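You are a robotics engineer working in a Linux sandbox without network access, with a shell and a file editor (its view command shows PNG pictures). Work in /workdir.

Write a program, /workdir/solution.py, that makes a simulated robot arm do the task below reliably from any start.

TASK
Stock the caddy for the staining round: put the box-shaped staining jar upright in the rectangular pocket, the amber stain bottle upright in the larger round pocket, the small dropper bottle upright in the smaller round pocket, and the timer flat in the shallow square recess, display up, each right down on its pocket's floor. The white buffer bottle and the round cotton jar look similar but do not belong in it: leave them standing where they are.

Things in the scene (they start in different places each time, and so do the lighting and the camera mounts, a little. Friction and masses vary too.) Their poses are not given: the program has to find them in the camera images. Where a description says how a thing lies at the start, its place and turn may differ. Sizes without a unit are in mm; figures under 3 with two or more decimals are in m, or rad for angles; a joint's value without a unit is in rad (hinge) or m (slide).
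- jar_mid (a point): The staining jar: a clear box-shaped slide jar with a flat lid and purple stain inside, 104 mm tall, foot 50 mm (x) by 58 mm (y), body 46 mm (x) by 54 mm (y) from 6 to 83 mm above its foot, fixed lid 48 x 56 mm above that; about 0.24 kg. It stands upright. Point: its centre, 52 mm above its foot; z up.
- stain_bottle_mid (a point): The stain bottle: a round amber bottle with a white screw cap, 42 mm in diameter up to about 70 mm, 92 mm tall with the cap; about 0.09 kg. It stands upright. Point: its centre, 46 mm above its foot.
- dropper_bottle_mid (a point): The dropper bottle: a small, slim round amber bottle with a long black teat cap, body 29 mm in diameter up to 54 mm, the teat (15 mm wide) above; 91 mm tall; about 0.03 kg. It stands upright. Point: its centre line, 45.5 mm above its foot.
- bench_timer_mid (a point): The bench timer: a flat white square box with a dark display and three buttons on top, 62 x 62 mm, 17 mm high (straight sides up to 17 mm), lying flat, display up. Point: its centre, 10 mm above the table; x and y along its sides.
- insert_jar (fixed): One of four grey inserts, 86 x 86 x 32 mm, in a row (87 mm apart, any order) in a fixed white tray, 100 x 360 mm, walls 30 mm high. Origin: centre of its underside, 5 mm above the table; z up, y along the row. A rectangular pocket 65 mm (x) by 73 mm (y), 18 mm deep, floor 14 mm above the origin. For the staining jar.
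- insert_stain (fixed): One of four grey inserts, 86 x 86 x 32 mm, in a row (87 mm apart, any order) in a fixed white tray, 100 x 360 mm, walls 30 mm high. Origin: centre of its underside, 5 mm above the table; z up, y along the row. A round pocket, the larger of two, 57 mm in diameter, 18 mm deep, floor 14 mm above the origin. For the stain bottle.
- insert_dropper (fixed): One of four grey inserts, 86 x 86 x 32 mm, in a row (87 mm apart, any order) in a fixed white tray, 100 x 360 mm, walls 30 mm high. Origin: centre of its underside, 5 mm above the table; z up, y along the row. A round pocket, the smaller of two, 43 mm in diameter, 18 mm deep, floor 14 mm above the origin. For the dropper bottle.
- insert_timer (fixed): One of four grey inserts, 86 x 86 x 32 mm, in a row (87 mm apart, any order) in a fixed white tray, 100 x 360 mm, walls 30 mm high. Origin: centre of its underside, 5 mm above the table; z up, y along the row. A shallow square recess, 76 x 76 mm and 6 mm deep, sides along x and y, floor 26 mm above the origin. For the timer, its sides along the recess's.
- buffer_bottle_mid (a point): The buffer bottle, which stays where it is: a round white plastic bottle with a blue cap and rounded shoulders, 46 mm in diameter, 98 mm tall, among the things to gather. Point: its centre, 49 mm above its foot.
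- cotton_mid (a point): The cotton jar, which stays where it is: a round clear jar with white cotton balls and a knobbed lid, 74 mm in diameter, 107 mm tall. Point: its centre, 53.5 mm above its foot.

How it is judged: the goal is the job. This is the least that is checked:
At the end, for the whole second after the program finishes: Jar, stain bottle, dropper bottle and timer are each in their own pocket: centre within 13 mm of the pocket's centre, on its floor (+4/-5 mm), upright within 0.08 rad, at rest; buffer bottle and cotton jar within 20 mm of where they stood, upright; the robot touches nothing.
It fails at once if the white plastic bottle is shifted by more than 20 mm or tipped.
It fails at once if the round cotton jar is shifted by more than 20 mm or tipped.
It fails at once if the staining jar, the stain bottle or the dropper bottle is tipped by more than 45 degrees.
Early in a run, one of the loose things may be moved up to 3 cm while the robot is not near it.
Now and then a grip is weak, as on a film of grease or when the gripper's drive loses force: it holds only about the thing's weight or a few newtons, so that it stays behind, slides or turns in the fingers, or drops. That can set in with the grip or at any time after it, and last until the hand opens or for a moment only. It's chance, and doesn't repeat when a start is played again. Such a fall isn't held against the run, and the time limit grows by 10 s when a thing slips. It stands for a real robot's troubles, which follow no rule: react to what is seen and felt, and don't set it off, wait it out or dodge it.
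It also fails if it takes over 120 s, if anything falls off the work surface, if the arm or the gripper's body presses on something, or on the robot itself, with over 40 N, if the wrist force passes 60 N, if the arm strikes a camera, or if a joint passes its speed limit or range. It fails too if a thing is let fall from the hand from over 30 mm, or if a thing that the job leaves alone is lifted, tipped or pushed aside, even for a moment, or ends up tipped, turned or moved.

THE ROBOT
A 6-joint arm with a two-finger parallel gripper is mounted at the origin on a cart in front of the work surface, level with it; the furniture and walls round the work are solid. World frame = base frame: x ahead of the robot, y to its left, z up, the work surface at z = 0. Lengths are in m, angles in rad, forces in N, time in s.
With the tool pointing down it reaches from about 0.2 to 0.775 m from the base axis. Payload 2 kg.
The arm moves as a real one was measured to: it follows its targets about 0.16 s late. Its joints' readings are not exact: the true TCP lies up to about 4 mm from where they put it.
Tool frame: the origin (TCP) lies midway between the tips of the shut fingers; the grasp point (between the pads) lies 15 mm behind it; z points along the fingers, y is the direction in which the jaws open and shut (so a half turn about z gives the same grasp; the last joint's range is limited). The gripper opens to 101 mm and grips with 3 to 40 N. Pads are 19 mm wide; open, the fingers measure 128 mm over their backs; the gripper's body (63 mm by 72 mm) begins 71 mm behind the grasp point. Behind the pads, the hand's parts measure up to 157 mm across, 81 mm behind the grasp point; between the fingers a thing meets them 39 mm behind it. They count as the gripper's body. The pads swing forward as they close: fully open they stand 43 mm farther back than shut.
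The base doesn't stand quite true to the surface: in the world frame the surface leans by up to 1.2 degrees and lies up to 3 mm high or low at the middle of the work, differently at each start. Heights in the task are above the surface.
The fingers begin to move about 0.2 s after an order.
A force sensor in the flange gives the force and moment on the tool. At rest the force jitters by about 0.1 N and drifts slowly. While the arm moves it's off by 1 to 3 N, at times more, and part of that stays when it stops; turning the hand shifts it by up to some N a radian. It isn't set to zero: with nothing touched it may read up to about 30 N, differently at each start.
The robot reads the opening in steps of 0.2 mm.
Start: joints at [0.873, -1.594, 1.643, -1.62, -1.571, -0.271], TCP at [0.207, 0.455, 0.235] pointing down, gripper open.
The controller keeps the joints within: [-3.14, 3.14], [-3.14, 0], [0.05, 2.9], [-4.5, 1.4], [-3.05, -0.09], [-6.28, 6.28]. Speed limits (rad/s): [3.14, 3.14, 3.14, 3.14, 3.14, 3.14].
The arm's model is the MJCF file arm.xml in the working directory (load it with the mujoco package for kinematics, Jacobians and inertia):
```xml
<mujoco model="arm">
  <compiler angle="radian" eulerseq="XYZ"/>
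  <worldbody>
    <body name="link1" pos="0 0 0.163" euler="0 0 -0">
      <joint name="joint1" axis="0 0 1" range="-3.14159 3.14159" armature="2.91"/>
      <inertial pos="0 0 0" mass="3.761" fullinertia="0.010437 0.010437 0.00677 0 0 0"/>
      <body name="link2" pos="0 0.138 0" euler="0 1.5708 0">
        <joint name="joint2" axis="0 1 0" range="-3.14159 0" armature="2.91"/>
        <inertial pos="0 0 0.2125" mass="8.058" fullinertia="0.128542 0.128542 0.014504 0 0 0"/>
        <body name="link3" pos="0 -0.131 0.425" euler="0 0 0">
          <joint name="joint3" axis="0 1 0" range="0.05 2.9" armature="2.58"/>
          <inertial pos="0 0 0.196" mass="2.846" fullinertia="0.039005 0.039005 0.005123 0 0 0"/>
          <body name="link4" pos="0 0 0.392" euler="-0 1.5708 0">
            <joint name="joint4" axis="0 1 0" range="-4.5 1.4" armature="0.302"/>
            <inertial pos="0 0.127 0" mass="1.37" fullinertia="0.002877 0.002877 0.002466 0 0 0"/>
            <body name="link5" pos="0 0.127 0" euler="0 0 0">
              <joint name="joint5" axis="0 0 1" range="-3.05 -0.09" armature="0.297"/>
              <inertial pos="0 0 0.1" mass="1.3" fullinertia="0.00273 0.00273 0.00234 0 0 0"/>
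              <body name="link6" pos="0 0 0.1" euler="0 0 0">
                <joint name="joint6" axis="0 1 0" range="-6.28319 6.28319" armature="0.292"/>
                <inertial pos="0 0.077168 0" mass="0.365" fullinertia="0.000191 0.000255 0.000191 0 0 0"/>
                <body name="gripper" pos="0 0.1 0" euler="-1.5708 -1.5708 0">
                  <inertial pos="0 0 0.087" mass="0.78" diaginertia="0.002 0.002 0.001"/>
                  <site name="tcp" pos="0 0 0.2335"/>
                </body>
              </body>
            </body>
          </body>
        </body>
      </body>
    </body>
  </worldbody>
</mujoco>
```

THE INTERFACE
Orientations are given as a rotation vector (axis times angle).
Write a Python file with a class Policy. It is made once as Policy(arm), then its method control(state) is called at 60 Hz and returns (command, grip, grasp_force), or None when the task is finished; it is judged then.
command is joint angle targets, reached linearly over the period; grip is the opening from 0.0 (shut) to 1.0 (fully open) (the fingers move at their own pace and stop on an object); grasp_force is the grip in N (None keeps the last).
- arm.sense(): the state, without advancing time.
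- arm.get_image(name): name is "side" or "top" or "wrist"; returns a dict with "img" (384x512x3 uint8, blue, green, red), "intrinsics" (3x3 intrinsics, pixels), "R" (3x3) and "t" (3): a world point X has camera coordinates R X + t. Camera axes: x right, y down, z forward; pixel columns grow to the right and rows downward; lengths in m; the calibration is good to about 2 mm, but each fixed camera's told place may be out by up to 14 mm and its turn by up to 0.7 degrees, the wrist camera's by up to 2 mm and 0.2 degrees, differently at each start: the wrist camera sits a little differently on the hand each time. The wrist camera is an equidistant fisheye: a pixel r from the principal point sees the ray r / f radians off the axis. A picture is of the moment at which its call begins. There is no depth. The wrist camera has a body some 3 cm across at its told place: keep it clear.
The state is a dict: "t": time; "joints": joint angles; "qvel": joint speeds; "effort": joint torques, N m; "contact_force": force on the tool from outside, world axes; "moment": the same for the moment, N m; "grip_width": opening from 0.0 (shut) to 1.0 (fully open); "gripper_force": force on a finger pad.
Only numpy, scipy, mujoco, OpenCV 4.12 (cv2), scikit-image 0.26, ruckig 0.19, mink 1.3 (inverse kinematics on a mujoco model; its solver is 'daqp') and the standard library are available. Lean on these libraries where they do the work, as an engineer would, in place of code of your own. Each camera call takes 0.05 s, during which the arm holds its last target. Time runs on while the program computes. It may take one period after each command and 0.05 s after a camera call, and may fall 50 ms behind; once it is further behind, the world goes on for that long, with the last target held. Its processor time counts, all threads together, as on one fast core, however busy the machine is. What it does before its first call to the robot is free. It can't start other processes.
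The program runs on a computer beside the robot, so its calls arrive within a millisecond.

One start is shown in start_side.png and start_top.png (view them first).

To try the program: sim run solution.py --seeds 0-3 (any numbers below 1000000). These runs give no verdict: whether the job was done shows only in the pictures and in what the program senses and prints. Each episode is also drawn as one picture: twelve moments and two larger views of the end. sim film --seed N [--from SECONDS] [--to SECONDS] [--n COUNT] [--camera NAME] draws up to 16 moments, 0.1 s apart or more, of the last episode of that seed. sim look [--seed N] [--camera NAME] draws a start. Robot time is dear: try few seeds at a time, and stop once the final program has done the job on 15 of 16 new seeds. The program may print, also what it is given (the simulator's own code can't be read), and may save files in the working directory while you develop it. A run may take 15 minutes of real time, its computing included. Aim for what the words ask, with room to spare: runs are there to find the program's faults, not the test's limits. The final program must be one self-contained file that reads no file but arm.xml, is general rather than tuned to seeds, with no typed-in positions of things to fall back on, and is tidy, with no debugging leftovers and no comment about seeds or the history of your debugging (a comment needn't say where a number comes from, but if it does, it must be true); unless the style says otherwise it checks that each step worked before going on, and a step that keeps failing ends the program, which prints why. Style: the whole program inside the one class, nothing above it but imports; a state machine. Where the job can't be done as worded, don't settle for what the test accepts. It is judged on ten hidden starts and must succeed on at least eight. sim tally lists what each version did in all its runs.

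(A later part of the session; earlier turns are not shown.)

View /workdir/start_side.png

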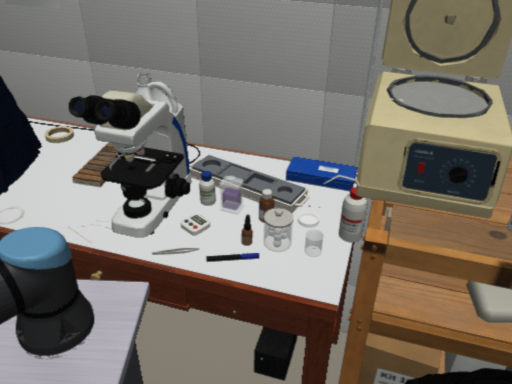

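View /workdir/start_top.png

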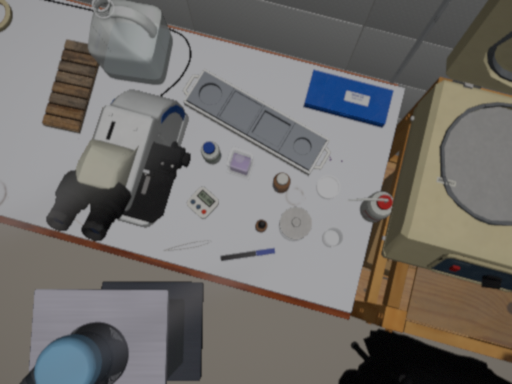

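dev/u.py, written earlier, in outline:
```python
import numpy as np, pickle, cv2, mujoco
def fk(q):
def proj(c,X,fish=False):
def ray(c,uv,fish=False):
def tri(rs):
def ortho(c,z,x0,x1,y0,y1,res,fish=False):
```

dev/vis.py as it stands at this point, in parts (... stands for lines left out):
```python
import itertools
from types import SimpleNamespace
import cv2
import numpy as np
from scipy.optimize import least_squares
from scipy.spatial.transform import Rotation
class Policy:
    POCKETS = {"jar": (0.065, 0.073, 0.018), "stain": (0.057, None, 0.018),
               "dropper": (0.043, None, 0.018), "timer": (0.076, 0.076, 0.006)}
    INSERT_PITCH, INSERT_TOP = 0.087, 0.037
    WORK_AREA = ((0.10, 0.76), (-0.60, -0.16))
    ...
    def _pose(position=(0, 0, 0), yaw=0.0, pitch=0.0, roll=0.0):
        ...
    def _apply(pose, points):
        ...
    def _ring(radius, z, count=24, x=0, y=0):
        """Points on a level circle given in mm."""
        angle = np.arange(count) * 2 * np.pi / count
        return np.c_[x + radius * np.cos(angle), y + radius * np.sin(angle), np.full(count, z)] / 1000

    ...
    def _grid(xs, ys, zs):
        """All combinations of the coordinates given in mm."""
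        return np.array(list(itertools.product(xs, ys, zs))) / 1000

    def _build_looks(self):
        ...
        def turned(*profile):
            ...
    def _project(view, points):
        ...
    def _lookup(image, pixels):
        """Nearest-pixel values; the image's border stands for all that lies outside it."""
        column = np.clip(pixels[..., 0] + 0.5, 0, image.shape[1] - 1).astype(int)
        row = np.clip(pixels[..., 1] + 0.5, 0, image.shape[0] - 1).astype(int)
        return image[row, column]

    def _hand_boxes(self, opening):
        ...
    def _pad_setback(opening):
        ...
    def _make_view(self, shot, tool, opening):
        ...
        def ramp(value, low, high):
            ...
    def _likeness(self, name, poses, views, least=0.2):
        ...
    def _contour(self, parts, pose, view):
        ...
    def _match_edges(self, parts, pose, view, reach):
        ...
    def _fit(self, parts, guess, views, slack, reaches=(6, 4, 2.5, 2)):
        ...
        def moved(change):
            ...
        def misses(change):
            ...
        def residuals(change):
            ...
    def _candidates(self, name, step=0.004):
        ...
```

```bash
cd /workdir; cat > solution.py <<'E'
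import itertools
from types import SimpleNamespace

import cv2
import mink
import mujoco
import numpy as np
import ruckig
from scipy.optimize import least_squares, linear_sum_assignment


class Policy:
    """Stocks the staining caddy, working from the wrist camera.

    A state machine: each state is a generator that yields once per control period and returns the
    name of the next state.

        survey -> plan -> approach -> grasp -> lift -> carry -> seat -> release -> plan ... -> inspect
        a grip that slips: -> set_down -> release -> search -> plan

    A "hand" is the vector (x, y, z, yaw, tilt) of the TCP; the tilt is about the jaws' axis.
    The pose of a thing is a 4x4 matrix with its origin in the middle of its foot.
    """

    PERIOD = 1 / 60
    FULL_OPENING = 0.101
    MAX_TRIES = 6

    # Footprint (one number: a diameter) and height.
    SIZES = {"timer": ((0.062, 0.062), 0.020), "jar": ((0.050, 0.058), 0.104), "stain": ((0.042,), 0.092),
             "dropper": ((0.029,), 0.091), "buffer": ((0.046,), 0.098), "cotton": ((0.074,), 0.107)}
    # Outline and depth.
    POCKETS = {"timer": ((0.076, 0.076), 0.006), "jar": ((0.065, 0.073), 0.018),
               "stain": ((0.057,), 0.018), "dropper": ((0.043,), 0.018)}
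    # Width across the thing's x and y, height of the fingertips above its foot, force.
    GRIPS = {"timer": ((0.062, 0.062), 0.008, 25), "jar": ((0.048, 0.056), 0.066, 35),
             "stain": ((0.042, 0.042), 0.042, 25), "dropper": ((0.029, 0.029), 0.028, 18)}
    INSERT_PITCH, INSERT_TOP = 0.087, 0.037

    # The cell: the part of the bench that is searched, the viewpoints, and keep-out boxes round the
    # fixtures as (turn about the base, x range, y range, z range).
    WORK_AREA = ((0.10, 0.74), (-0.60, -0.18))
    CROSSING = (0.38, -0.32, 0.50, -0.6, 0.0)
    VIEWPOINTS = ((0.40, -0.36, 0.28, -0.6, 0.0), (0.53, -0.37, 0.20, -0.6, 0.0), (0.37, -0.36, 0.20, -1.9, 0.0))
    KEEP_OUT = (
        (-0.26, (0.325, 0.620), (-0.060, 0.085), (0.00, 0.045)),  # microscope: foot
        (-0.26, (0.465, 0.528), (-0.091, 0.110), (0.04, 0.100)),  # focus knobs
        (-0.26, (0.330, 0.485), (-0.090, 0.090), (0.09, 0.195)),  # stage
        (-0.26, (0.480, 0.605), (-0.048, 0.066), (0.00, 0.250)),  # column
        (-0.26, (0.320, 0.560), (-0.045, 0.063), (0.20, 0.320)),  # limb
        (-0.26, (0.315, 0.440), (-0.055, 0.073), (0.30, 0.390)),  # head
        (-0.26, (0.255, 0.330), (-0.045, 0.063), (0.34, 0.410)),  # eyepieces
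        (-0.26, (0.680, 0.860), (0.020, 0.210), (0.00, 0.300)),  # canister
        (-0.26, (0.360, 0.900), (-1.000, -0.535), (0.20, 0.800)),  # centrifuge
        (-0.26, (0.460, 0.550), (-0.570, -0.455), (0.00, 0.185)),  # wash bottle
        (-0.26, (0.380, 0.435), (-0.485, -0.430), (0.00, 0.065)),  # beaker
        (-0.26, (0.700, 0.820), (-0.510, -0.295), (0.00, 0.040)),  # slide box
        (0.13, (0.182, 0.198), (-0.445, -0.310), (0.00, 0.014)),  # marker pen
    )
    TRAVEL_HEIGHT = 0.145
    ROOMY, TIGHT = 0.012, 0.003
    TILTS = (0.0, 0.15, -0.15, 0.3, -0.3, 0.45, -0.45)

    def __init__(self, arm):
        self.arm = arm
        self._build_looks()
        self._build_cell()
        self.things, self.slots, self.stocked = {}, {}, set()
        self.tries = dict.fromkeys(self.POCKETS, 0)
        self.tray, self.table = None, np.zeros(3)
        self.sensed = self.joints = self.hand = self.job = None
        self.opening, self.force = self.FULL_OPENING, 20.0
        self.state, self.step = "survey", self._survey()

    def control(self, state):
        self.sensed = state
        if self.joints is None:
            self.joints = np.array(state["joints"])
        while self.state != "end":
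            try:
                next(self.step)
                return self.joints, self.opening / self.FULL_OPENING, self.force
            except StopIteration as result:
                self.state = result.value
                self.step = None if self.state == "end" else getattr(self, "_" + self.state)()
        return None

    def _say(self, text):
        print(f"{self.sensed['t']:6.1f} s  {self.state}: {text}")

    def _give_up(self, reason):
        self._say(f"giving up, {reason}")
        return "end"

    # ------------------------------------------------------------------ states

    def _survey(self):
        """Crosses over the microscope, then finds the tray, the things and the plane of the bench."""
        tool = self._tool(self.joints)
        raised = np.r_[0.9 * tool[:2, 3], self.CROSSING[2], np.arctan2(tool[1, 0], tool[0, 0]), 0.0]
        yield from self._swing(raised)
        yield from self._swing(np.array(self.CROSSING))
        for _ in range(3):
            views = yield from self._tour()
            if not self._find_tray(views):
                continue
            found = {name: self._locate(name, views, free_height=True) for name in self.SIZES}
            self.things = {name: pose for name, pose in found.items() if pose is not None}
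            if len(self.things) == len(self.SIZES):
                self._fit_table()
                return "plan"
        missing = ["tray"] if self.tray is None else sorted(set(self.SIZES) - set(self.things))
        return self._give_up(f"cannot find: {', '.join(missing)}")

    def _plan(self):
        """Picks the next thing: the timer before it has tall neighbours, then those nearest the tray."""
        yield
        todo = [name for name in self.POCKETS if name not in self.stocked]
        if not todo:
            return "inspect"
        todo.sort(key=lambda name: (name != "timer", abs(self._in_tray(self.things[name])[0])))
        jobs = []
        for name in todo:
            job = self._plan_job(name)
            if job is not None:
                jobs.append(job)
                if job.room >= self.ROOMY:
                    break
        if not jobs:
            return self._give_up(f"no clear way to move: {', '.join(todo)}")
        self.job = max(jobs, key=lambda job: job.room)
        self.tries[self.job.name] += 1
        if self.tries[self.job.name] > self.MAX_TRIES:
            return self._give_up(f"{self.job.name} is not in its pocket after {self.MAX_TRIES} tries")
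        self._say(f"{self.job.name}, {1000 * self.job.room:.0f} mm of room")
        return "approach"

    def _approach(self):
        """Hovers over the thing and checks that it and its neighbours are still where they were."""
        job = self.job
        self.opening = job.opening
        if not (yield from self._travel(self._above(job.pick))):
            return self._give_up(f"the way to the {job.name} is blocked")
        view = yield from self._look()
        before = dict(self.things)
        if job.name in self._refresh([view]):
            return "search"
        if max(np.linalg.norm((self.things[name] - before[name])[:3, 3]) for name in before) > 0.006:
            self._say("something has moved")
            return "plan"
        job.pick[:3] += (self.things[job.name] - before[job.name])[:3, 3]
        if len(self.SIZES[job.name][0]) == 2:
            turn = self._yaw(self.things[job.name]) - self._yaw(before[job.name])
            job.pick[3] += (turn + np.pi / 2) % np.pi - np.pi / 2
        return "grasp"

    def _grasp(self):
        job = self.job
        yield from self._move(self._above(job.pick))
        if (yield from self._move(job.pick, speed=0.15, limit=7.0)):
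            self._say("met something on the way down")
            return "release"
        yield from self._wait(0.1)
        self.force = self.GRIPS[job.name][2]
        yield from self._set_fingers(0.0)
        if abs(self._width() - job.width) > 0.004:
            self._say(f"the fingers stopped at {1000 * self._width():.0f} mm")
            return "release"
        job.width = self._width()
        job.held = np.linalg.inv(self._tool(self.sensed["joints"])) @ self.things[job.name]
        job.held[1, 3] = 0.0
        held = self._see_held((yield from self._look()))
        if held is not None:
            job.held = held
        return "lift"

    def _lift(self):
        """Lifts the thing and checks that it has come along."""
        job = self.job
        trouble = yield from self._move(np.r_[self.hand[:2], job.route[0][2], self.hand[3:]], speed=0.15, holding=True)
        if trouble or (yield from self._check_hold()):
            self._say(f"the {job.name} slipped")
            return "set_down"
        return "carry"

    def _carry(self):
        job = self.job
        for waypoint in job.route[1:]:
            trouble = yield from self._move(waypoint, speed=0.22, holding=True)
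            if trouble:
                self._say(f"{trouble} with the {job.name}")
                return "set_down"
        return "seat"

    def _seat(self):
        """Lines the thing up with its pocket, both seen in one picture, and lowers it to the floor."""
        job = self.job
        view = yield from self._look()
        held = self._see_held(view)
        if held is None:
            self._say(f"the {job.name} is not seen in the hand")
            return "set_down"
        job.held = held
        rims = [self._rim(name, slot) for name, slot in self.slots.items() if name not in self.stocked]
        tray, support = self._fit(rims, self.tray, [view], (0.003, 0.003, 0.0003, 0.001, 0.001, 0.003), (4, 3, 2))
        pocket = self._pocket(job.name, tray if support > 0.3 else self.tray)
        thing = view.tool @ held
        goal = self.hand.copy()
        if len(self.SIZES[job.name][0]) == 2:
            goal[3] += (self._yaw(pocket) - self._yaw(thing) + np.pi / 4) % (np.pi / 2) - np.pi / 4
        goal[:3] += (pocket - self._hand_pose(goal) @ held)[:3, 3]
        rim = goal + [0, 0, self.POCKETS[job.name][1] + 0.008, 0, 0]
        trouble = yield from self._move(np.r_[goal[:2], self.hand[2], goal[3:]], holding=True)
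        trouble = trouble or (yield from self._move(rim, speed=0.15, limit=6.0, holding=True))
        trouble = trouble or (yield from self._lower_onto(goal[2]))
        self.things[job.name] = self._tool(self.sensed["joints"]) @ held
        self._say(f"{trouble or 'no contact'} {1000 * (self.hand[2] - goal[2]):.1f} mm above the floor")
        return "release"

    def _set_down(self):
        """After a slip: puts the thing down if it still hangs in the fingers."""
        job = self.job
        view = yield from self._look()
        held = self._see_held(view, search=True) if self._width() > 0.008 else None
        if held is not None:
            job.held, job.width = held, self._width()
            thing = view.tool @ held
            yield from self._lower_onto(self.hand[2] - thing[2, 3] + self._ground(thing[None, :2, 3])[0])
            self.things[job.name] = self._tool(self.sensed["joints"]) @ held
        return "release"

    def _release(self):
        """Lets go, rises clear and looks where the thing stands."""
        job = self.job
        yield from self._set_fingers(job.opening)
        yield from self._move(self._above(self.hand), limit=np.inf)
        view = yield from self._look()
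        if job.name in self._refresh([view], [job.name]):
            return "search"
        self._take_stock(job.name)
        return "plan"

    def _search(self):
        """Looks over the whole bench for a thing that is not where it was expected."""
        name = self.job.name
        for _ in range(2):
            views = yield from self._tour()
            self._refresh(views, [other for other in self.things if other != name])
            pose = self._locate(name, views)
            if pose is not None:
                self.things[name] = pose
                self._take_stock(name)
                return "plan"
        return self._give_up(f"the {name} is nowhere seen standing")

    def _inspect(self):
        """Checks all four pockets once more from above."""
        yield from self._travel(np.array(self.VIEWPOINTS[1]))
        view = yield from self._look()
        for name in self._refresh([view], list(self.POCKETS)):
            self.job.name = name
            return "search"
        for name in self.POCKETS:
            self._take_stock(name)
        if len(self.stocked) < len(self.POCKETS):
            return "plan"
        self._say("the caddy is stocked")
        return "end"

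    # ------------------------------------------------------------------ motion

    def _wait(self, seconds):
        for _ in range(round(seconds / self.PERIOD)):
            yield

    def _profile(self, start, goal, speed, acceleration):
        """The points of a jerk-limited straight move, one per period."""
        request, path = ruckig.InputParameter(len(start)), ruckig.Trajectory(len(start))
        request.current_position, request.target_position = list(start), list(goal)
        request.max_velocity, request.max_acceleration = list(speed), list(acceleration)
        request.max_jerk = [10 * value for value in acceleration]
        request.synchronization = ruckig.Synchronization.Phase
        ruckig.Ruckig(len(start)).calculate(request, path)
        for time in np.arange(self.PERIOD, path.duration + self.PERIOD, self.PERIOD):
            yield np.array(path.at_time(min(time, path.duration))[0])

    def _swing(self, hand):
        """Moves in joint space."""
        for self.joints in self._profile(self.joints, self._solve(hand), [1.8] * 6, [4.0] * 6):
            yield
        self.hand = hand

    def _move(self, goal, speed=0.35, limit=14.0, holding=False):
        """Moves in a straight line. Returns None, or why it stopped short."""
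        rest = self._wrist_force()
        path = self._profile(self.hand, goal, [speed] * 3 + [1.8, 0.9], [1.0] * 3 + [5.0, 3.0])
        for hand in itertools.chain(path, itertools.repeat(np.array(goal), 6)):
            joints = self._solve(hand, self.joints)
            if joints is None:
                return "out of reach"
            self.hand, self.joints = hand, joints
            yield
            if np.linalg.norm(self._wrist_force() - rest) > limit:
                self._halt()
                return "contact"
            if holding and self._width() < self.job.width - 0.003:
                self._halt()
                return "lost grip"
        return None

    def _halt(self):
        """Takes the target back to where the arm is."""
        self.joints = np.array(self.sensed["joints"])
        tool = self._tool(self.joints)
        yaw = np.arctan2(tool[0, 1], -tool[1, 1])
        yaw = self.hand[3] + (yaw - self.hand[3] + np.pi) % (2 * np.pi) - np.pi
        self.hand = np.r_[tool[:3, 3], yaw, np.arcsin(-tool[2, 0])]

    def _lower_onto(self, height):
        """Lowers the held thing until it is felt to stand, expected with the TCP at the given height."""
        near = np.r_[self.hand[:2], min(height + 0.005, self.hand[2]), self.hand[3:]]
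        trouble = yield from self._move(near, speed=0.05, limit=5.0, holding=True)
        if trouble:
            return trouble
        yield from self._wait(0.1)
        return (yield from self._move(np.r_[near[:2], height - 0.005, near[3:]], speed=0.012, limit=3.5, holding=True))

    def _travel(self, goal):
        """Moves the empty hand above the things, higher up if the direct way is too tight."""
        self._arrange(max(self.opening, self._width()))
        for lift in (0.0, 0.05, 0.12, 0.2):
            up = [0, 0, lift, 0, 0]
            route = [self.hand + up, goal + up, goal] if lift else [goal]
            if self._route_room([self.hand] + route) > self.TIGHT:
                for waypoint in route:
                    if (yield from self._move(waypoint)):
                        return False
                return True
        return False

    def _tour(self):
        views = []
        self.opening = self.FULL_OPENING
        for viewpoint in self.VIEWPOINTS:
            yield from self._travel(np.array(viewpoint))
            views.append((yield from self._look()))
        return views

    def _set_fingers(self, opening):
        self.opening = opening
        yield from self._wait(0.35)
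        widths = []
        while len(widths) < 6 or (abs(widths[-1] - widths[-6]) > 0.0003 and len(widths) < 120):
            widths.append(self._width())
            yield

    def _width(self):
        return self.sensed["grip_width"] * self.FULL_OPENING

    def _wrist_force(self):
        """The force in the tool's axes, in which the sensor's offset stays put."""
        return self._tool(self.sensed["joints"])[:3, :3].T @ self.sensed["contact_force"]

    # ---------------------------------------------------------------- geometry

    @staticmethod
    def _pose(position=(0, 0, 0), yaw=0.0, pitch=0.0, roll=0.0):
        pose = np.eye(4)
        for turn in np.diag([roll, pitch, yaw]).astype(float):
            pose[:3, :3] = cv2.Rodrigues(turn)[0] @ pose[:3, :3]
        pose[:3, 3] = position
        return pose

    @staticmethod
    def _apply(pose, points):
        return points @ np.swapaxes(pose[..., :3, :3], -1, -2) + pose[..., None, :3, 3]

    @staticmethod
    def _yaw(pose):
        return np.arctan2(pose[1, 0], pose[0, 0])

    @staticmethod
    def _ring(radius, z, count=24, x=0, y=0):
        """Points on a level circle given in mm."""
        angle = np.arange(count) * 2 * np.pi / count
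        return np.c_[x + radius * np.cos(angle), y + radius * np.sin(angle), np.full(count, z)] / 1000

    @staticmethod
    def _grid(xs, ys, zs):
        """All combinations of the coordinates given in mm."""
        return np.array(list(itertools.product(xs, ys, zs))) / 1000

    def _hand_pose(self, hand):
        return self._pose(hand[:3], hand[3], hand[4], np.pi)

    def _above(self, hand):
        return np.r_[hand[:2], max(hand[2], self.TRAVEL_HEIGHT), hand[3:]]

    def _tool(self, joints):
        self.data.qpos[:] = joints
        mujoco.mj_kinematics(self.model, self.data)
        tool = np.eye(4)
        tool[:3, :3], tool[:3, 3] = self.data.site_xmat[0].reshape(3, 3), self.data.site_xpos[0]
        return tool

    def _solve(self, hand, seed=None):
        """Joint angles for a hand, or None if it is out of reach."""
        if seed is None:
            base = np.arctan2(hand[1], hand[0]) - 0.25
            seed = np.array([base, -1.4, 1.7, -1.87, -np.pi / 2, base - hand[3]])
        self.posture.update(seed)
        self.reach.set_target(mink.SE3.from_matrix(self._hand_pose(hand)))
        for _ in range(10):
            change = mink.solve_ik(self.posture, [self.reach], 1.0, "daqp", damping=1e-6, limits=[])
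            self.posture.integrate_inplace(change, min(1.0, 0.6 / max(np.abs(change).max(), 1e-9)))
            if np.abs(change).max() < 0.01:
                joints = self.posture.q.copy()
                low, high = self.model.jnt_range.T
                return joints if np.all((joints > low + 0.15) & (joints < high - 0.15)) else None
        return None

    @staticmethod
    def _pad_setback(opening):
        """How far the fingertips stand behind the TCP: they swing on links 55 mm long."""
        return 0.0549 - np.sqrt(0.055 ** 2 - (0.0032 + min(opening, 0.101) / 2) ** 2)

    def _hand_boxes(self, opening):
        """The gripper as (pose, half sizes) in the tool frame."""
        back, half = self._pad_setback(opening), opening / 2
        boxes = [(self._pose((0, 0, -0.105)), (0.019, 0.034, 0.019)),
                 (self._pose((0, 0, -0.178)), (0.0315, 0.036, 0.056))]
        knuckle, pivot = np.array([half + 0.013, -0.053 - back]), np.array([0.016, -0.106])
        link, middle = knuckle - pivot, (knuckle + pivot) / 2
        for side in (-1, 1):
            boxes += [(self._pose((0, side * (half + 0.00675), -0.016 - back)), (0.0095, 0.00675, 0.016)),
                      (self._pose((0, side * (half + 0.011), -0.043 - back)), (0.0095, 0.011, 0.012)),
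                      (self._pose((0, side * middle[0], middle[1]), roll=-side * np.arctan2(*link)),
                       (0.014, 0.014, np.linalg.norm(link) / 2 + 0.010))]
        return boxes

    def _in_tray(self, pose):
        return (np.linalg.inv(self.tray) @ pose)[:3, 3]

    def _pocket(self, name, tray):
        """The pose of a pocket's floor."""
        return tray @ self._pose((0, (self.slots[name] - 1.5) * self.INSERT_PITCH, self.INSERT_TOP - self.POCKETS[name][1]))

    def _ground(self, places, name=None):
        """The height at which a thing would stand at each place: bench, top of the tray or own pocket."""
        heights = self.table[0] + places @ self.table[1:]
        if self.tray is not None:
            local = (places - self.tray[:2, 3]) @ self.tray[:2, :2]
            heights = heights + self.INSERT_TOP * np.all(np.abs(local) < (0.05, 0.18), axis=1)
            if name in self.slots:
                inside = np.linalg.norm(places - self._pocket(name, self.tray)[:2, 3], axis=1) < 0.012
                heights = heights - self.POCKETS[name][1] * inside
        return heights

    # ---------------------------------------------------------------- planning

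    def _build_cell(self):
        """The arm's model for kinematics, with shapes for the arm, the hand and all it must miss."""
        spec = mujoco.MjSpec.from_file("arm.xml")
        kinds = mujoco.mjtGeom
        self.posture = mink.Configuration(spec.compile())
        self.reach = mink.FrameTask("tcp", "site", position_cost=1.0, orientation_cost=0.3)
        for body, radius, ends in (("link2", 0.060, (0, 0, 0, 0, 0, 0.425)), ("link3", 0.064, (0, 0.02, 0, 0, 0.14, 0)),
                                   ("link3", 0.047, (0, 0, 0, 0, 0, 0.392)), ("link4", 0.050, (0, -0.02, 0, 0, 0.12, 0)),
                                   ("link5", 0.050, (0, 0, -0.02, 0, 0, 0.1)), ("link6", 0.048, (0, -0.02, 0, 0, 0.08, 0)),
                                   ("gripper", 0.022, (0.03, 0, 0.045, 0.099, 0.0045, 0.06))):
            spec.body(body).add_geom(type=kinds.mjGEOM_CAPSULE, size=(radius, 0, 0), fromto=ends)
        for index, (_, half) in enumerate(self._hand_boxes(0.0)):
            spec.body("gripper").add_geom(name=f"hand{index}", type=kinds.mjGEOM_BOX, size=half)
        for name, (footprint, height) in {**self.SIZES, "tray": ((0.1, 0.39), self.INSERT_TOP)}.items():
            kind = kinds.mjGEOM_BOX if len(footprint) == 2 else kinds.mjGEOM_CYLINDER
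            half = np.resize(np.r_[footprint, height] / 2, 3)
            spec.worldbody.add_geom(name=name, type=kind, size=half)
            spec.body("gripper").add_geom(name="held " + name, type=kind, size=half)
        for turn, *ranges in self.KEEP_OUT:
            spec.worldbody.add_geom(type=kinds.mjGEOM_BOX, size=np.ptp(ranges, axis=1) / 2,
                                    pos=self._pose(yaw=turn)[:3, :3] @ np.mean(ranges, axis=1),
                                    quat=(np.cos(turn / 2), 0, 0, np.sin(turn / 2)))
        self.model = spec.compile()
        self.model.geom_sameframe[:] = 0
        self.data = mujoco.MjData(self.model)

    def _arrange(self, opening, ignore=(), held=None):
        """Sets the scene for _room. held: the name of a thing in the hand and its pose in the tool frame."""
        def put(name, pose):
            geom = self.model.geom(name)
            geom.pos[:] = pose[:3, 3]
            mujoco.mju_mat2Quat(geom.quat, pose[:3, :3].ravel())
            return geom.id

        def middle(name):
            return self._pose((0, 0, (self.INSERT_TOP if name == "tray" else self.SIZES[name][1]) / 2))

        flange = self._pose(self.model.site_pos[0])
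        unnamed = [index for index in range(self.model.ngeom) if not self.model.geom(index).name]
        moving = [index for index in unnamed if self.model.geom_bodyid[index]]
        standing = [index for index in unnamed if not self.model.geom_bodyid[index]]
        moving += [put(f"hand{index}", flange @ pose) for index, (pose, _) in enumerate(self._hand_boxes(opening))]
        if held:
            moving.append(put("held " + held[0], flange @ held[1] @ middle(held[0])))
        standing += [put(name, pose @ middle(name)) for name, pose in {**self.things, "tray": self.tray}.items()
                     if pose is not None and name not in ignore]
        self.moving, self.standing = np.array(moving), np.array(standing)

    def _room(self, joints):
        """The smallest gap between the robot and anything else, counted up to ROOMY."""
        if joints is None:
            return -1.0
        self._tool(joints)
        centres, radii = self.data.geom_xpos, self.model.geom_rbound
        gaps = (np.linalg.norm(centres[self.moving, None] - centres[self.standing], axis=2)
                - radii[self.moving, None] - radii[self.standing])
        return min([self.ROOMY] + [mujoco.mj_geomDistance(self.model, self.data, self.moving[a], self.standing[b], 0.03, None)
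                                   for a, b in np.argwhere(gaps < self.ROOMY)])

    def _route_room(self, route):
        room, joints = self.ROOMY, None
        for start, end in itertools.pairwise(route):
            count = 2 + int(np.max(np.abs(end - start) / (0.02, 0.02, 0.03, 0.2, 0.08)))
            for hand in np.linspace(start, end, count):
                joints = self._solve(hand, joints)
                room = min(room, self._room(joints))
                if room < 0:
                    return room
        return room

    def _hand_for(self, name, foot, yaw, tilt, width):
        """The hand that holds a thing standing at the given point."""
        yaw = (yaw + 4.9) % (2 * np.pi) - 4.9  # the camera never has to swing past the microscope's side
        tips = foot + [0, 0, self.GRIPS[name][1] + 0.0095 * abs(np.sin(tilt))]
        return np.r_[tips + self._pose(yaw=yaw, pitch=tilt)[:3, 2] * -self._pad_setback(width), yaw, tilt]

    def _holds(self, name, pose, tilt):
        """The ways to hold a thing at a pose, as (hand, quarter turns from its x axis, width, room)."""
        count = 4 if len(self.SIZES[name][0]) == 2 else 16
        holds = []
        for index in range(count):
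            width = self.GRIPS[name][0][1 - index % 2]
            hand = self._hand_for(name, pose[:3, 3], self._yaw(pose) + 2 * np.pi * index / count, tilt, width)
            self._arrange(width + 0.018, ignore=(name, "tray") if pose[2, 3] > 0.012 else (name,))
            joints = self._solve(hand)
            room = self._room(joints)
            if room > self.TIGHT:
                self._arrange(width, ignore=(name, "tray"))
                holds.append((hand, index, width, min(room, self._room(joints))))
        return holds

    def _plan_job(self, name):
        """The best grip on a thing with a clear way from there into its pocket, or None."""
        start, pocket = self.things[name], self._pocket(name, self.tray)
        best = None
        for tilt in self.TILTS:
            picks = self._holds(name, start, tilt)
            places = self._holds(name, pocket, tilt) if picks else []
            options = []
            for (pick, side, width, pick_room), (place, other_side, _, place_room) in itertools.product(picks, places):
                if name != "jar" or (side - other_side) % 2 == 0:
                    turning = abs(pick[3] - place[3]) + 0.3 * abs(pick[3] - self.hand[3]) + 0.3 * abs(place[3] + 1.7)
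                    options.append((0.001 * turning + 0.2 * width - min(pick_room, place_room), pick, place, width))
            for _, pick, place, width in sorted(options, key=lambda option: option[0])[:4]:
                job = self._plan_route(name, pick, place, width)
                if job.room > (best.room + 0.0015 if best else self.TIGHT):
                    best = job
                if best and best.room > self.ROOMY - 0.0015:
                    best.room = self.ROOMY
                    return best
        return best

    def _plan_route(self, name, pick, place, width):
        """Carries low where there is room, round a neighbour if need be, otherwise over the top."""
        job = SimpleNamespace(name=name, pick=pick.copy(), width=width, opening=width + 0.018, route=None,
                              held=np.linalg.inv(self._hand_pose(pick)) @ self.things[name])
        self._arrange(job.opening, ignore=(name, "tray"))
        job.room = min(self._route_room([hand, self._above(hand)]) for hand in (pick, place))
        if job.room < self.TIGHT:
            return job
        self._arrange(width, ignore=(name,), held=(name, job.held))
        floor = self._pocket(name, self.tray)[2, 3]
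        way = place - pick
        aside = np.r_[np.array([-way[1], way[0]]) / max(np.linalg.norm(way[:2]), 1e-6), 0, 0, 0]
        best = -np.inf
        for height, detour in itertools.chain(itertools.product([0.022], (0, 0.04, -0.04, 0.08, -0.08)),
                                              itertools.product([0.105], (0, 0.06, -0.06))):
            level = place[2] + self.POCKETS[name][1] + height
            route = [pick, (pick + place) / 2 + detour * aside, place] if detour else [pick, place]
            route = [np.r_[hand[:2], level, hand[3:]] for hand in route]
            room = self._route_room(route)
            if room > best + 0.002:
                best, job.route = room, route
            if best >= job.room - 0.001:
                break
        job.room = min(job.room, best)
        return job

    # ------------------------------------------------------------------ vision

    def _build_looks(self):
        """How the things look, in mm.

        parts: convex pieces from the bottom up, each with the image channel in which its outline shows.
        marks: points at which a colour is expected."""
        ring, grid = self._ring, self._grid

        def turned(*profile):
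            return np.vstack([ring(radius, z) for radius, z in profile])

        self.parts = {
            "timer": [("dark", grid((-22, 22), (-22, 0), (18,)))] + [("dark", ring(6.2, 18.5, 16, x, 16)) for x in (-18, 0, 18)],
            "jar": [("purple", grid((-17, 17), (-21, 21), (9, 57.5)))],
            "stain": [("any", turned((20, 0), (21, 3), (21, 58), (13, 75))), ("any", turned((13, 75), (13, 92)))],
            "dropper": [("any", turned((12.5, 0), (14.5, 2), (14.5, 40), (9.5, 51))),
                        ("dark", turned((9.5, 51), (9.5, 58), (5.8, 84), (3, 91)))],
            "buffer": [("any", turned((20.5, 0), (22.7, 3), (22.7, 65), (14, 81))), ("any", turned((14, 81), (14, 98)))],
            "cotton": [("any", turned((37, 89), (37, 90.5))), ("any", turned((9.5, 97), (9.5, 106)))],
            "tray": [("dark", grid((-43, 43), (-173.5, 173.5), (31, 37)))],
        }
        row = range(-165, 166, 55)
        self.marks = {
            "timer": [("red", grid((-18,), (16,), (19,))), ("dark", grid((0, 18), (16,), (19,))),
                      ("bright", grid((-16, 0, 16), (5,), (18,))), ("dark", grid((-15, 0, 15), (-17, -5), (18,)))],
            "jar": [("purple", grid((0,), (0,), (30,))), ("purple", grid((-14, 14), (-18, 18), (13, 53)))],
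            "stain": [("amber", ring(17, 62, 8)), ("bright", ring(8, 92, 6)), ("amber", ring(19, 56, 12))],
            "dropper": [("black", grid((0,), (0,), (62, 72, 84))), ("amber", ring(12.5, 41, 12)), ("not black", ring(13, 90, 8))],
            "buffer": [("blue", ring(9, 98, 6)), ("not blue", ring(21, 98, 8)), ("grey", ring(20, 40, 8))],
            "cotton": [("rim", ring(37, 90, 12)), ("rim", ring(10, 106, 8)), ("not dark", ring(26, 93, 8)), ("not rim", ring(26, 93, 12))],
            "tray": [("grey", grid((0,), (-168, 168), (37,))), ("bright", grid((-35, 35), (-190, 190), (37,))),
                     ("grey", grid((-37, 37), row, (37,))), ("bright", grid((-62, 62), row, (37,)))],
        }

    def _rim(self, name, slot):
        outline = 500 * np.array(self.POCKETS[name][0])
        y, z = 1000 * (slot - 1.5) * self.INSERT_PITCH, 1000 * self.INSERT_TOP
        if len(outline) == 1:
            return "dark", self._ring(outline[0], z, 32, 0, y)
        return "dark", self._grid((-outline[0], outline[0]), (y - outline[1], y + outline[1]), (z,))

    def _look(self):
        """Lets the arm come to rest and takes a picture."""
        for _ in range(45):
            yield
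            if np.abs(self.sensed["joints"] - self.joints).max() < 0.001:
                break
        return self._make_view(self.arm.get_image("wrist"), self._tool(self.sensed["joints"]), self._width())

    def _make_view(self, shot, tool, opening):
        """A picture with the hand masked out, and its colours relative to the white of the bench."""
        view = SimpleNamespace(R=shot["R"], t=shot["t"], K=shot["intrinsics"], tool=tool)
        seen = np.zeros(shot["img"].shape[:2], np.uint8)
        seen[1:-1, 1:-1] = 1
        corners = self._grid(*[(-1000, 1000)] * 3)
        for pose, half in self._hand_boxes(opening):
            outline = self._project(view, self._apply(tool @ pose, corners * half))
            cv2.fillConvexPoly(seen, cv2.convexHull(outline.astype(np.int32)), 0)
        view.seen = cv2.erode(seen, np.ones((5, 5), np.uint8))

        image = cv2.GaussianBlur(shot["img"].astype(np.float32), (0, 0), 0.7)
        sample = image[::6, ::6].reshape(-1, 3)
        order = np.argsort(sample.sum(axis=1))
        image /= sample[order[int(0.82 * len(order)):int(0.95 * len(order))]].mean(axis=0)
        blue, green, red = cv2.split(image)
        light = (blue + green + red) / 3
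        purple = (np.minimum(red, blue) + blue) / 2 - green
        warmth = (red - blue) / (red + blue + 0.1)
        slope = cv2.magnitude(cv2.Sobel(light, cv2.CV_32F, 1, 0), cv2.Sobel(light, cv2.CV_32F, 0, 1)) / 8

        def ramp(value, zero, one):
            return np.clip((value - zero) / (one - zero), 0, 1)

        view.channels = {"any": image, "dark": -light, "purple": 4 * purple}
        view.colours = {
            "purple": ramp(purple, 0.03, 0.07) * ramp(red - green, 0.005, 0.025),
            "amber": ramp(warmth, 0.06, 0.14) * ramp(light, 0.7, 0.6),
            "red": ramp(red - green, 0.2, 0.35) * ramp(green - blue, 0.2, 0.1),
            "blue": ramp(-warmth, 0.12, 0.25),
            "black": ramp(light, 0.42, 0.3) * ramp(np.abs(red - blue), 0.08, 0.04),
            "dark": ramp(light, 0.8, 0.65),
            "bright": ramp(light, 0.72, 0.85),
            "grey": ramp(light, 0.92, 0.84) * ramp(np.abs(warmth), 0.16, 0.1) * ramp(light, 0.12, 0.2),
            "rim": ramp(cv2.dilate(slope, np.ones((3, 3), np.uint8)), 0.005, 0.015),
        }
        return view

    @staticmethod
    def _project(view, points):
        local = points @ view.R.T + view.t
        off_axis = np.maximum(np.hypot(local[..., 0], local[..., 1]), 1e-9)
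        scale = view.K[0, 0] * np.arctan2(off_axis, local[..., 2]) / off_axis
        return local[..., :2] * scale[..., None] + view.K[:2, 2]

    @staticmethod
    def _lookup(image, pixels):
        """Nearest-pixel values; the image's border stands for all that lies outside it."""
        column = np.clip(pixels[..., 0] + 0.5, 0, image.shape[1] - 1).astype(int)
        row = np.clip(pixels[..., 1] + 0.5, 0, image.shape[0] - 1).astype(int)
        return image[row, column]

    def _likeness(self, name, poses, views):
        """Those of the poses at which all colour marks of a thing show, best first, and their scores."""
        scores = np.ones(len(poses))
        for colour, points in self.marks[name]:
            world = self._apply(poses, points)
            hits, count = np.zeros(len(poses)), np.zeros(len(poses))
            for view in views:
                pixels = self._project(view, world)
                seen = self._lookup(view.seen, pixels)
                value = self._lookup(view.colours[colour.removeprefix("not ")], pixels)
                hits += (seen * (1 - value if colour.startswith("not ") else value)).sum(axis=1)
                count += seen.sum(axis=1)
            share = hits / np.maximum(count, 0.4 * len(points) * len(views))
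            poses, scores = poses[share > 0.2], (scores * share)[share > 0.2]
        order = np.argsort(-scores)
        return poses[order], scores[order] ** (1 / len(self.marks[name]))

    def _contour(self, parts, pose, view):
        """Per part: its channel, visible outline points (thing's frame), their pixels and outward normals."""
        covered = np.zeros_like(view.seen)
        for channel, vertices in reversed(parts):
            pixels = self._project(view, self._apply(pose, vertices)).astype(np.float32)
            hull = cv2.convexHull(pixels, returnPoints=False).ravel()
            onward = np.roll(hull, -1)
            along = np.r_[0, np.cumsum(np.linalg.norm(pixels[onward] - pixels[hull], axis=1))]
            spaced = np.linspace(0, along[-1], int(np.clip(along[-1] / 3, 8, 90)), endpoint=False) + 0.5
            place = np.interp(spaced, along, np.arange(len(along)))
            edge = np.minimum(place.astype(int), len(hull) - 1)
            step = (vertices[onward] - vertices[hull])[edge]
            points = vertices[hull][edge] + (place - edge)[:, None] * step
            at = self._project(view, self._apply(pose, points))
            tangent = self._project(view, self._apply(pose, points + 0.01 * step)) - at
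            normals = tangent[:, ::-1] * [1, -1] / np.maximum(np.linalg.norm(tangent, axis=1), 1e-9)[:, None]
            keep = (self._lookup(view.seen, at) > 0) & (self._lookup(covered, at) == 0)
            polygon = np.round(pixels[hull]).astype(np.int32)
            cv2.polylines(cv2.fillConvexPoly(covered, polygon, 1), [polygon], True, 1, 3)
            if keep.any():
                yield channel, points[keep], at[keep], normals[keep]

    def _match_edges(self, parts, pose, view, reach):
        """Outline points, their normals, the image edge found within reach of each, and its weight."""
        matches = [np.empty((0, 3)), np.empty((0, 2)), np.empty((0, 2)), np.empty(0)]
        offsets = np.arange(-reach - 1, reach + 1.1, 0.5)
        for channel, points, at, normals in self._contour(parts, pose, view):
            probes = (at[:, None] + offsets[:, None] * normals[:, None]).astype(np.float32)
            profile = cv2.remap(view.channels[channel], probes, None, cv2.INTER_LINEAR)
            drop = profile[:, :-2] - profile[:, 2:]
            if channel == "any":
                drop = np.sqrt((drop ** 2).mean(axis=2))
            drop = drop * self._lookup(view.seen, probes[:, 1:-1])
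            left, middle, right = drop[:, :-2], drop[:, 1:-1], drop[:, 2:]
            peaks = np.maximum(middle, 0) * (middle >= left) * (middle > right)
            best = np.arange(len(at)), np.argmax(np.sqrt(peaks) * np.exp(-(offsets[2:-2] / reach) ** 2), axis=1)
            between = 0.25 * (left - right)[best] / np.minimum((left + right - 2 * middle)[best], -1e-6)
            found = at + (offsets[2:-2][best[1]] + np.clip(between, -0.5, 0.5))[:, None] * normals
            weight = np.clip((peaks[best] - 0.008) / 0.04, 0, 1)
            matches = [np.concatenate(pair) for pair in zip(matches, (points, normals, found, weight))]
        return matches

    def _fit(self, parts, guess, views, slack, reaches=(6, 4, 2.5, 2)):
        """Moves an outline onto the image edges. Returns the pose and the share of the outline on an edge.

        slack: how far the guess may be out along and about its own axes."""
        def moved(change):
            step = np.eye(4)
            step[:3, :3], step[:3, 3] = cv2.Rodrigues(change[3:] * slack[3:])[0], change[:3] * slack[:3]
            return guess @ step

        def misses(change):
            pose = moved(change)
            return np.concatenate([((self._project(view, self._apply(pose, points)) - found) * normals).sum(axis=1)
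                                   for view, (points, normals, found, _) in zip(views, matches)])

        def residuals(change):
            miss = misses(change)
            return np.r_[weight * miss / np.sqrt(1 + np.abs(miss) * 3 / reach), 3 * change]

        change, slack = np.zeros(6), np.array(slack)
        for reach in reaches:
            matches = [self._match_edges(parts, moved(change), view, reach) for view in views]
            weight = np.concatenate([match[3] for match in matches])
            if len(weight) < 15:
                return guess, 0.0
            change = least_squares(residuals, change, method="lm", xtol=1e-2, ftol=1e-3).x
        return moved(change), float(np.mean((np.abs(misses(change)) < 1.5) & (weight > 0.1)))

    def _best_fit(self, name, poses, views, slack):
        """Fits the few likeliest distinct poses. Returns the best, or None if none is convincing."""
        poses, scores = self._likeness(name, poses, views)
        best, best_merit = None, 0.36
        for _ in range(6):
            if not len(poses) or scores[0] < best_merit:
                break
            pose, support = self._fit(self.parts[name], poses[0], views, slack)
            merit = support * self._likeness(name, pose[None], views)[1].sum()
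            if support > 0.55 and merit > best_merit:
                best, best_merit = pose, merit
            other = np.abs(poses[:, :3] - poses[0, :3]).reshape(-1, 12) / np.tile((0.5, 0.5, 0.5, 0.012), 3)
            poses, scores = poses[other.max(axis=1) > 1], scores[other.max(axis=1) > 1]
        return best

    def _locate(self, name, views, near=None, free_height=False):
        """Searches the work area, or just round a pose, for a thing standing upright."""
        (x0, x1), (y0, y1) = self.WORK_AREA if near is None else near[:2, 3:] + [-0.045, 0.045]
        step = 0.01 if name == "tray" else 0.004
        places = np.stack(np.meshgrid(np.arange(x0, x1, step), np.arange(y0, y1, step)), -1).reshape(-1, 2)
        places = np.c_[places, self._ground(places, name) if name != "tray" else np.zeros(len(places))]
        span, count = {"tray": (np.pi, 48), "jar": (np.pi, 12), "timer": (2 * np.pi, 32)}.get(name, (0, 1))
        poses = np.repeat([self._pose(yaw=span * (index / count - 0.5)) for index in range(count)], len(places), axis=0)
        poses[:, :3, 3] = np.tile(places, (count, 1))
        return self._best_fit(name, poses, views, (0.01, 0.01, 0.01 if free_height else 0.0003, 0.004, 0.004, 0.3))

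    def _find_tray(self, views):
        """Finds the row of inserts, tells them apart by their rims and fits the tray to these."""
        self.tray = None
        rough = self._locate("tray", views[:2], free_height=True)
        if rough is None:
            return False
        rough, _ = self._fit(self.parts["tray"], rough, views, (0.01, 0.01, 0.01, 0.01, 0.01, 0.1))
        names, slack = list(self.POCKETS), (0.001, 0.001, 0.0005, 0.001, 0.001, 0.001)
        supports = [[self._fit([self._rim(name, slot)], rough, views, slack, (3, 2))[1] for slot in range(4)] for name in names]
        self.slots = dict(zip(names, linear_sum_assignment(supports, maximize=True)[1]))
        rims = [self._rim(name, slot) for name, slot in self.slots.items()]
        tray, support = self._fit(rims, rough, views, (0.005, 0.005, 0.005, 0.01, 0.01, 0.02), (3, 2, 2))
        self.tray = tray if support > 0.45 else None
        return self.tray is not None

    def _fit_table(self):
        """Fits the plane of the bench to the tray and the things, and stands the things on it."""
        ends = self._apply(self.tray, self._grid((0,), (-130, -45, 45, 130), (0,)))
        feet = np.vstack([ends] + [pose[:3, 3] for name, pose in self.things.items() if name != "cotton"])
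        self.table = least_squares(lambda plane: np.r_[plane[0] + feet[:, :2] @ plane[1:] - feet[:, 2], 0.05 * plane[1:]],
                                   np.zeros(3), loss="soft_l1", f_scale=0.001).x
        for name, pose in self.things.items():
            self.things[name] = self._stood(name, pose)

    def _stood(self, name, pose):
        return self._pose(np.r_[pose[:2, 3], self._ground(pose[None, :2, 3], name)], self._yaw(pose))

    def _refresh(self, views, names=None):
        """Updates the poses of things (by default all that are not stocked). Returns those not seen."""
        unseen = []
        for name in names or [name for name in self.things if name not in self.stocked]:
            pose = self._locate(name, views, near=self.things[name])
            if pose is None:
                unseen.append(name)
            else:
                self.things[name] = pose
        return unseen

    def _take_stock(self, name):
        offset = (np.linalg.inv(self._pocket(name, self.tray)) @ self.things[name])[:3, 3]
        if np.linalg.norm(offset[:2]) < 0.01 and abs(offset[2]) < 0.004:
            self.stocked.add(name)
            self._say(f"{name} is in its pocket, {1000 * np.linalg.norm(offset[:2]):.1f} mm off centre")
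        else:
            self.stocked.discard(name)
            self._say(f"{name} is not in its pocket")

    def _see_held(self, view, search=False):
        """The pose in the tool frame of the thing in the fingers, or None if it is not seen there."""
        job = self.job
        guess = view.tool @ job.held
        pose, support = self._fit(self.parts[job.name], guess, [view], (0.003, 0.003, 0.005, 0.02, 0.02, 0.03))
        if support < 0.6:
            return None
        return np.linalg.inv(view.tool) @ pose

    def _check_hold(self):
        """Whether the thing has moved in the fingers since it was last seen."""
        held = self._see_held((yield from self._look()))
        return held is None or np.linalg.norm((held - self.job.held)[:3, 3]) > 0.004
E
cat > dev/t4.py <<'E'
from u import *
import glob,time,sys,os
os.chdir('/workdir'); sys.path.insert(0,'/workdir')
import solution
for f in sorted(glob.glob('data/c2_*')):
    P=solution.Policy(None); P.sensed={'t':0}
    o,l=pickle.load(open(f,'rb')); t=time.process_time()
    V=[P._make_view(d['wrist'],P._tool(d['st']['joints']),.101) for d in o[2:]]
    print(f,P._find_tray(V),P.slots,time.process_time()-t)
    P.things={n:P._locate(n,V,free_height=True) for n in P.SIZES}; P._fit_table(); print(P.table,time.process_time()-t)
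    P.hand=np.array(P.VIEWPOINTS[2])
    while len(P.stocked)<4:
        t=time.process_time(); g=P._plan()
        try:
            while 1: next(g)
        except StopIteration as e: r=e.value
        if r=='end': break
        j=P.job; print('    ',j.pick,j.route[-1],len(j.route),j.width,'%.2f s'%(time.process_time()-t))
        P.things[j.name]=P._pocket(j.name,P.tray); P.stocked.add(j.name); P.hand=P._above(j.route[-1])
E
cd dev; OMP_NUM_THREADS=1 python t4.py
```

```text
data/c2_010f91.pkl True {'timer': np.int64(1), 'jar': np.int64(2), 'stain': np.int64(0), 'dropper': np.int64(3)} 0.61894275
[ 0.0037 -0.006  -0.0042] 1.22120119
   0.0 s  survey: timer, 12 mm of room
     [ 0.3131 -0.3876  0.0012 -4.7216  0.15  ] [ 0.5444 -0.3995  0.1419 -3.6501  0.15  ] 2 0.062 0.03 s
   0.0 s  survey: jar, 12 mm of room
     [ 0.3805 -0.4503  0.0622 -2.0272  0.    ] [ 0.5852 -0.3227  0.2026 -2.0793  0.    ] 2 0.048 0.03 s
   0.0 s  survey: dropper, 12 mm of room
     [ 0.4436 -0.2588  0.0288 -1.59    0.15  ] [ 0.6278 -0.2463  0.1699 -2.0793  0.15  ] 2 0.029 0.05 s
   0.0 s  survey: stain, 12 mm of room
     [ 0.3347 -0.2914  0.0409 -3.1511  0.15  ] [ 0.5012 -0.4751  0.0996 -3.6501  0.15  ] 3 0.042 0.07 s
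data/c2_160b83.pkl True {'timer': np.int64(1), 'jar': np.int64(2), 'stain': np.int64(0), 'dropper': np.int64(3)} 0.46803444900000013
[ 0.0084 -0.01   -0.0008] 1.0233075390000002
   0.0 s  survey: stain, 12 mm of room
     [ 0.4514 -0.3463  0.0437 -3.1365  0.3   ] [ 0.5088 -0.4884  0.1018 -3.3426  0.3   ] 2 0.042 0.24 s
   0.0 s  survey: dropper, 12 mm of room
     [ 0.34   -0.2614  0.0333 -2.7565  0.3   ] [ 0.6539 -0.2713  0.0895 -2.5572  0.3   ] 3 0.029 0.26 s
   0.0 s  survey: giving up, no clear way to move: timer, jar
data/c2_4b6db0.pkl True {'timer': np.int64(2), 'jar': np.int64(3), 'stain': np.int64(1), 'dropper': np.int64(0)} 0.5712114700000002
[-0.004   0.0089  0.0053] 1.1474987799999998
   0.0 s  survey: jar, 12 mm of room
     [ 0.3962 -0.4193  0.0552  0.3719 -0.15  ] [ 0.648  -0.2685  0.1177 -0.58   -0.15  ] 2 0.056 0.14 s
   0.0 s  survey: stain, 12 mm of room
     [ 0.333  -0.3502  0.0351 -3.1297  0.15  ] [ 0.5522 -0.4134  0.0958 -3.3289  0.15  ] 2 0.042 0.11 s
   0.0 s  survey: dropper, 12 mm of room
     [ 0.3576 -0.2562  0.026  -2.3547  0.3   ] [ 0.5046 -0.4861  0.0849 -3.3289  0.3   ] 2 0.029 0.19 s
   0.0 s  survey: giving up, no clear way to move: timer
data/c2_6414d4.pkl True {'timer': np.int64(3), 'jar': np.int64(2), 'stain': np.int64(1), 'dropper': np.int64(0)} 0.5415524490000001
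[-0.0009  0.0013 -0.0033] 1.1823137390000005
   0.0 s  survey: jar, 12 mm of room
     [ 0.3737 -0.4389  0.0599 -0.6232  0.    ] [ 0.5839 -0.3393  0.2021 -2.1836  0.    ] 2 0.048 0.08 s
   0.0 s  survey: dropper, 12 mm of room
     [ 0.4175 -0.3128  0.0273 -1.977   0.15  ] [ 0.4842 -0.4817  0.0872 -3.3617  0.15  ] 2 0.029 0.11 s
   0.0 s  survey: stain, 12 mm of room
     [ 0.383  -0.2376  0.0399 -1.953   0.3   ] [ 0.5353 -0.4096  0.1    -2.5763  0.3   ] 2 0.042 0.12 s
   0.0 s  survey: giving up, no clear way to move: timer
data/c2_714827.pkl True {'timer': np.int64(0), 'jar': np.int64(3), 'stain': np.int64(1), 'dropper': np.int64(2)} 0.5700584600000003
[-0.004  -0.0026 -0.0129] 1.1189821699999998
   0.0 s  survey: dropper, 12 mm of room
     [ 0.4936 -0.3324  0.0257 -1.1927  0.15  ] [ 0.597  -0.3447  0.085  -2.866   0.15  ] 2 0.029 0.08 s
   0.0 s  survey: stain, 12 mm of room
     [ 0.3931 -0.3739  0.0378 -4.2887  0.15  ] [ 0.5549 -0.4212  0.0971 -3.6514  0.15  ] 2 0.042 0.08 s
   0.0 s  survey: jar, 12 mm of room
     [ 0.3974 -0.2903  0.0592  1.0717 -0.15  ] [ 0.6386 -0.2698  0.201  -2.0806 -0.15  ] 2 0.048 0.07 s
   0.0 s  survey: giving up, no clear way to move: timer
data/c2_93493e.pkl True {'timer': np.int64(0), 'jar': np.int64(1), 'stain': np.int64(3), 'dropper': np.int64(2)} 0.5043712899999999
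[ 0.0062 -0.0071 -0.0053] 1.0732448199999993
   0.0 s  survey: stain, 12 mm of room
     [ 0.3933 -0.4429  0.0437 -2.4011  0.15  ] [ 0.6393 -0.2696  0.1004 -2.5285  0.15  ] 2 0.042 0.15 s
   0.0 s  survey: dropper, 12 mm of room
     [ 0.4297 -0.3122  0.0314 -3.1649  0.15  ] [ 0.5924 -0.3435  0.0896 -2.9212  0.15  ] 2 0.029 0.12 s
   0.0 s  survey: jar, 12 mm of room
     [ 0.3177 -0.3556  0.0638 -3.21    0.15  ] [ 0.5467 -0.4178  0.1215 -3.7066  0.15  ] 2 0.056 0.08 s
   0.0 s  survey: giving up, no clear way to move: timer
data/c2_b3604e.pkl True {'timer': np.int64(1), 'jar': np.int64(0), 'stain': np.int64(2), 'dropper': np.int64(3)} 0.4626938599999999
[0.0019 0.0098 0.0036] 1.0319995899999999
   0.0 s  survey: timer, 12 mm of room
     [ 0.4257 -0.4103  0.0023 -3.4325  0.15  ] [ 0.5475 -0.4005  0.0627 -3.7244  0.15  ] 3 0.062 0.02 s
   0.0 s  survey: dropper, 12 mm of room
     [ 0.4354 -0.31    0.0317 -2.7692  0.15  ] [ 0.6422 -0.2539  0.1763 -2.5463  0.15  ] 2 0.029 0.11 s
   0.0 s  survey: stain, 12 mm of room
     [ 0.3329 -0.3575  0.0418 -2.3284  0.15  ] [ 0.5947 -0.3263  0.1868 -2.5463  0.15  ] 2 0.042 0.11 s
   0.0 s  survey: jar, 6 mm of room
     [ 0.3511 -0.2321  0.0665 -1.6799  0.3   ] [ 0.4971 -0.4738  0.1261  0.988   0.3   ] 2 0.048 0.08 s
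data/c2_bf7ff5.pkl True {'timer': np.int64(3), 'jar': np.int64(1), 'stain': np.int64(0), 'dropper': np.int64(2)} 0.5021343299999987
[ 0.0016 -0.0046 -0.0086] 1.07904409
   0.0 s  survey: dropper, 12 mm of room
     [ 0.4824 -0.3419  0.0289 -2.7559  0.15  ] [ 0.6021 -0.3388  0.0876 -2.9606  0.15  ] 3 0.029 0.10 s
   0.0 s  survey: stain, 12 mm of room
     [ 0.4057 -0.419   0.0413 -3.1523  0.15  ] [ 0.5035 -0.4825  0.0999 -3.746   0.15  ] 2 0.042 0.10 s
   0.0 s  survey: giving up, no clear way to move: timer, jar
```

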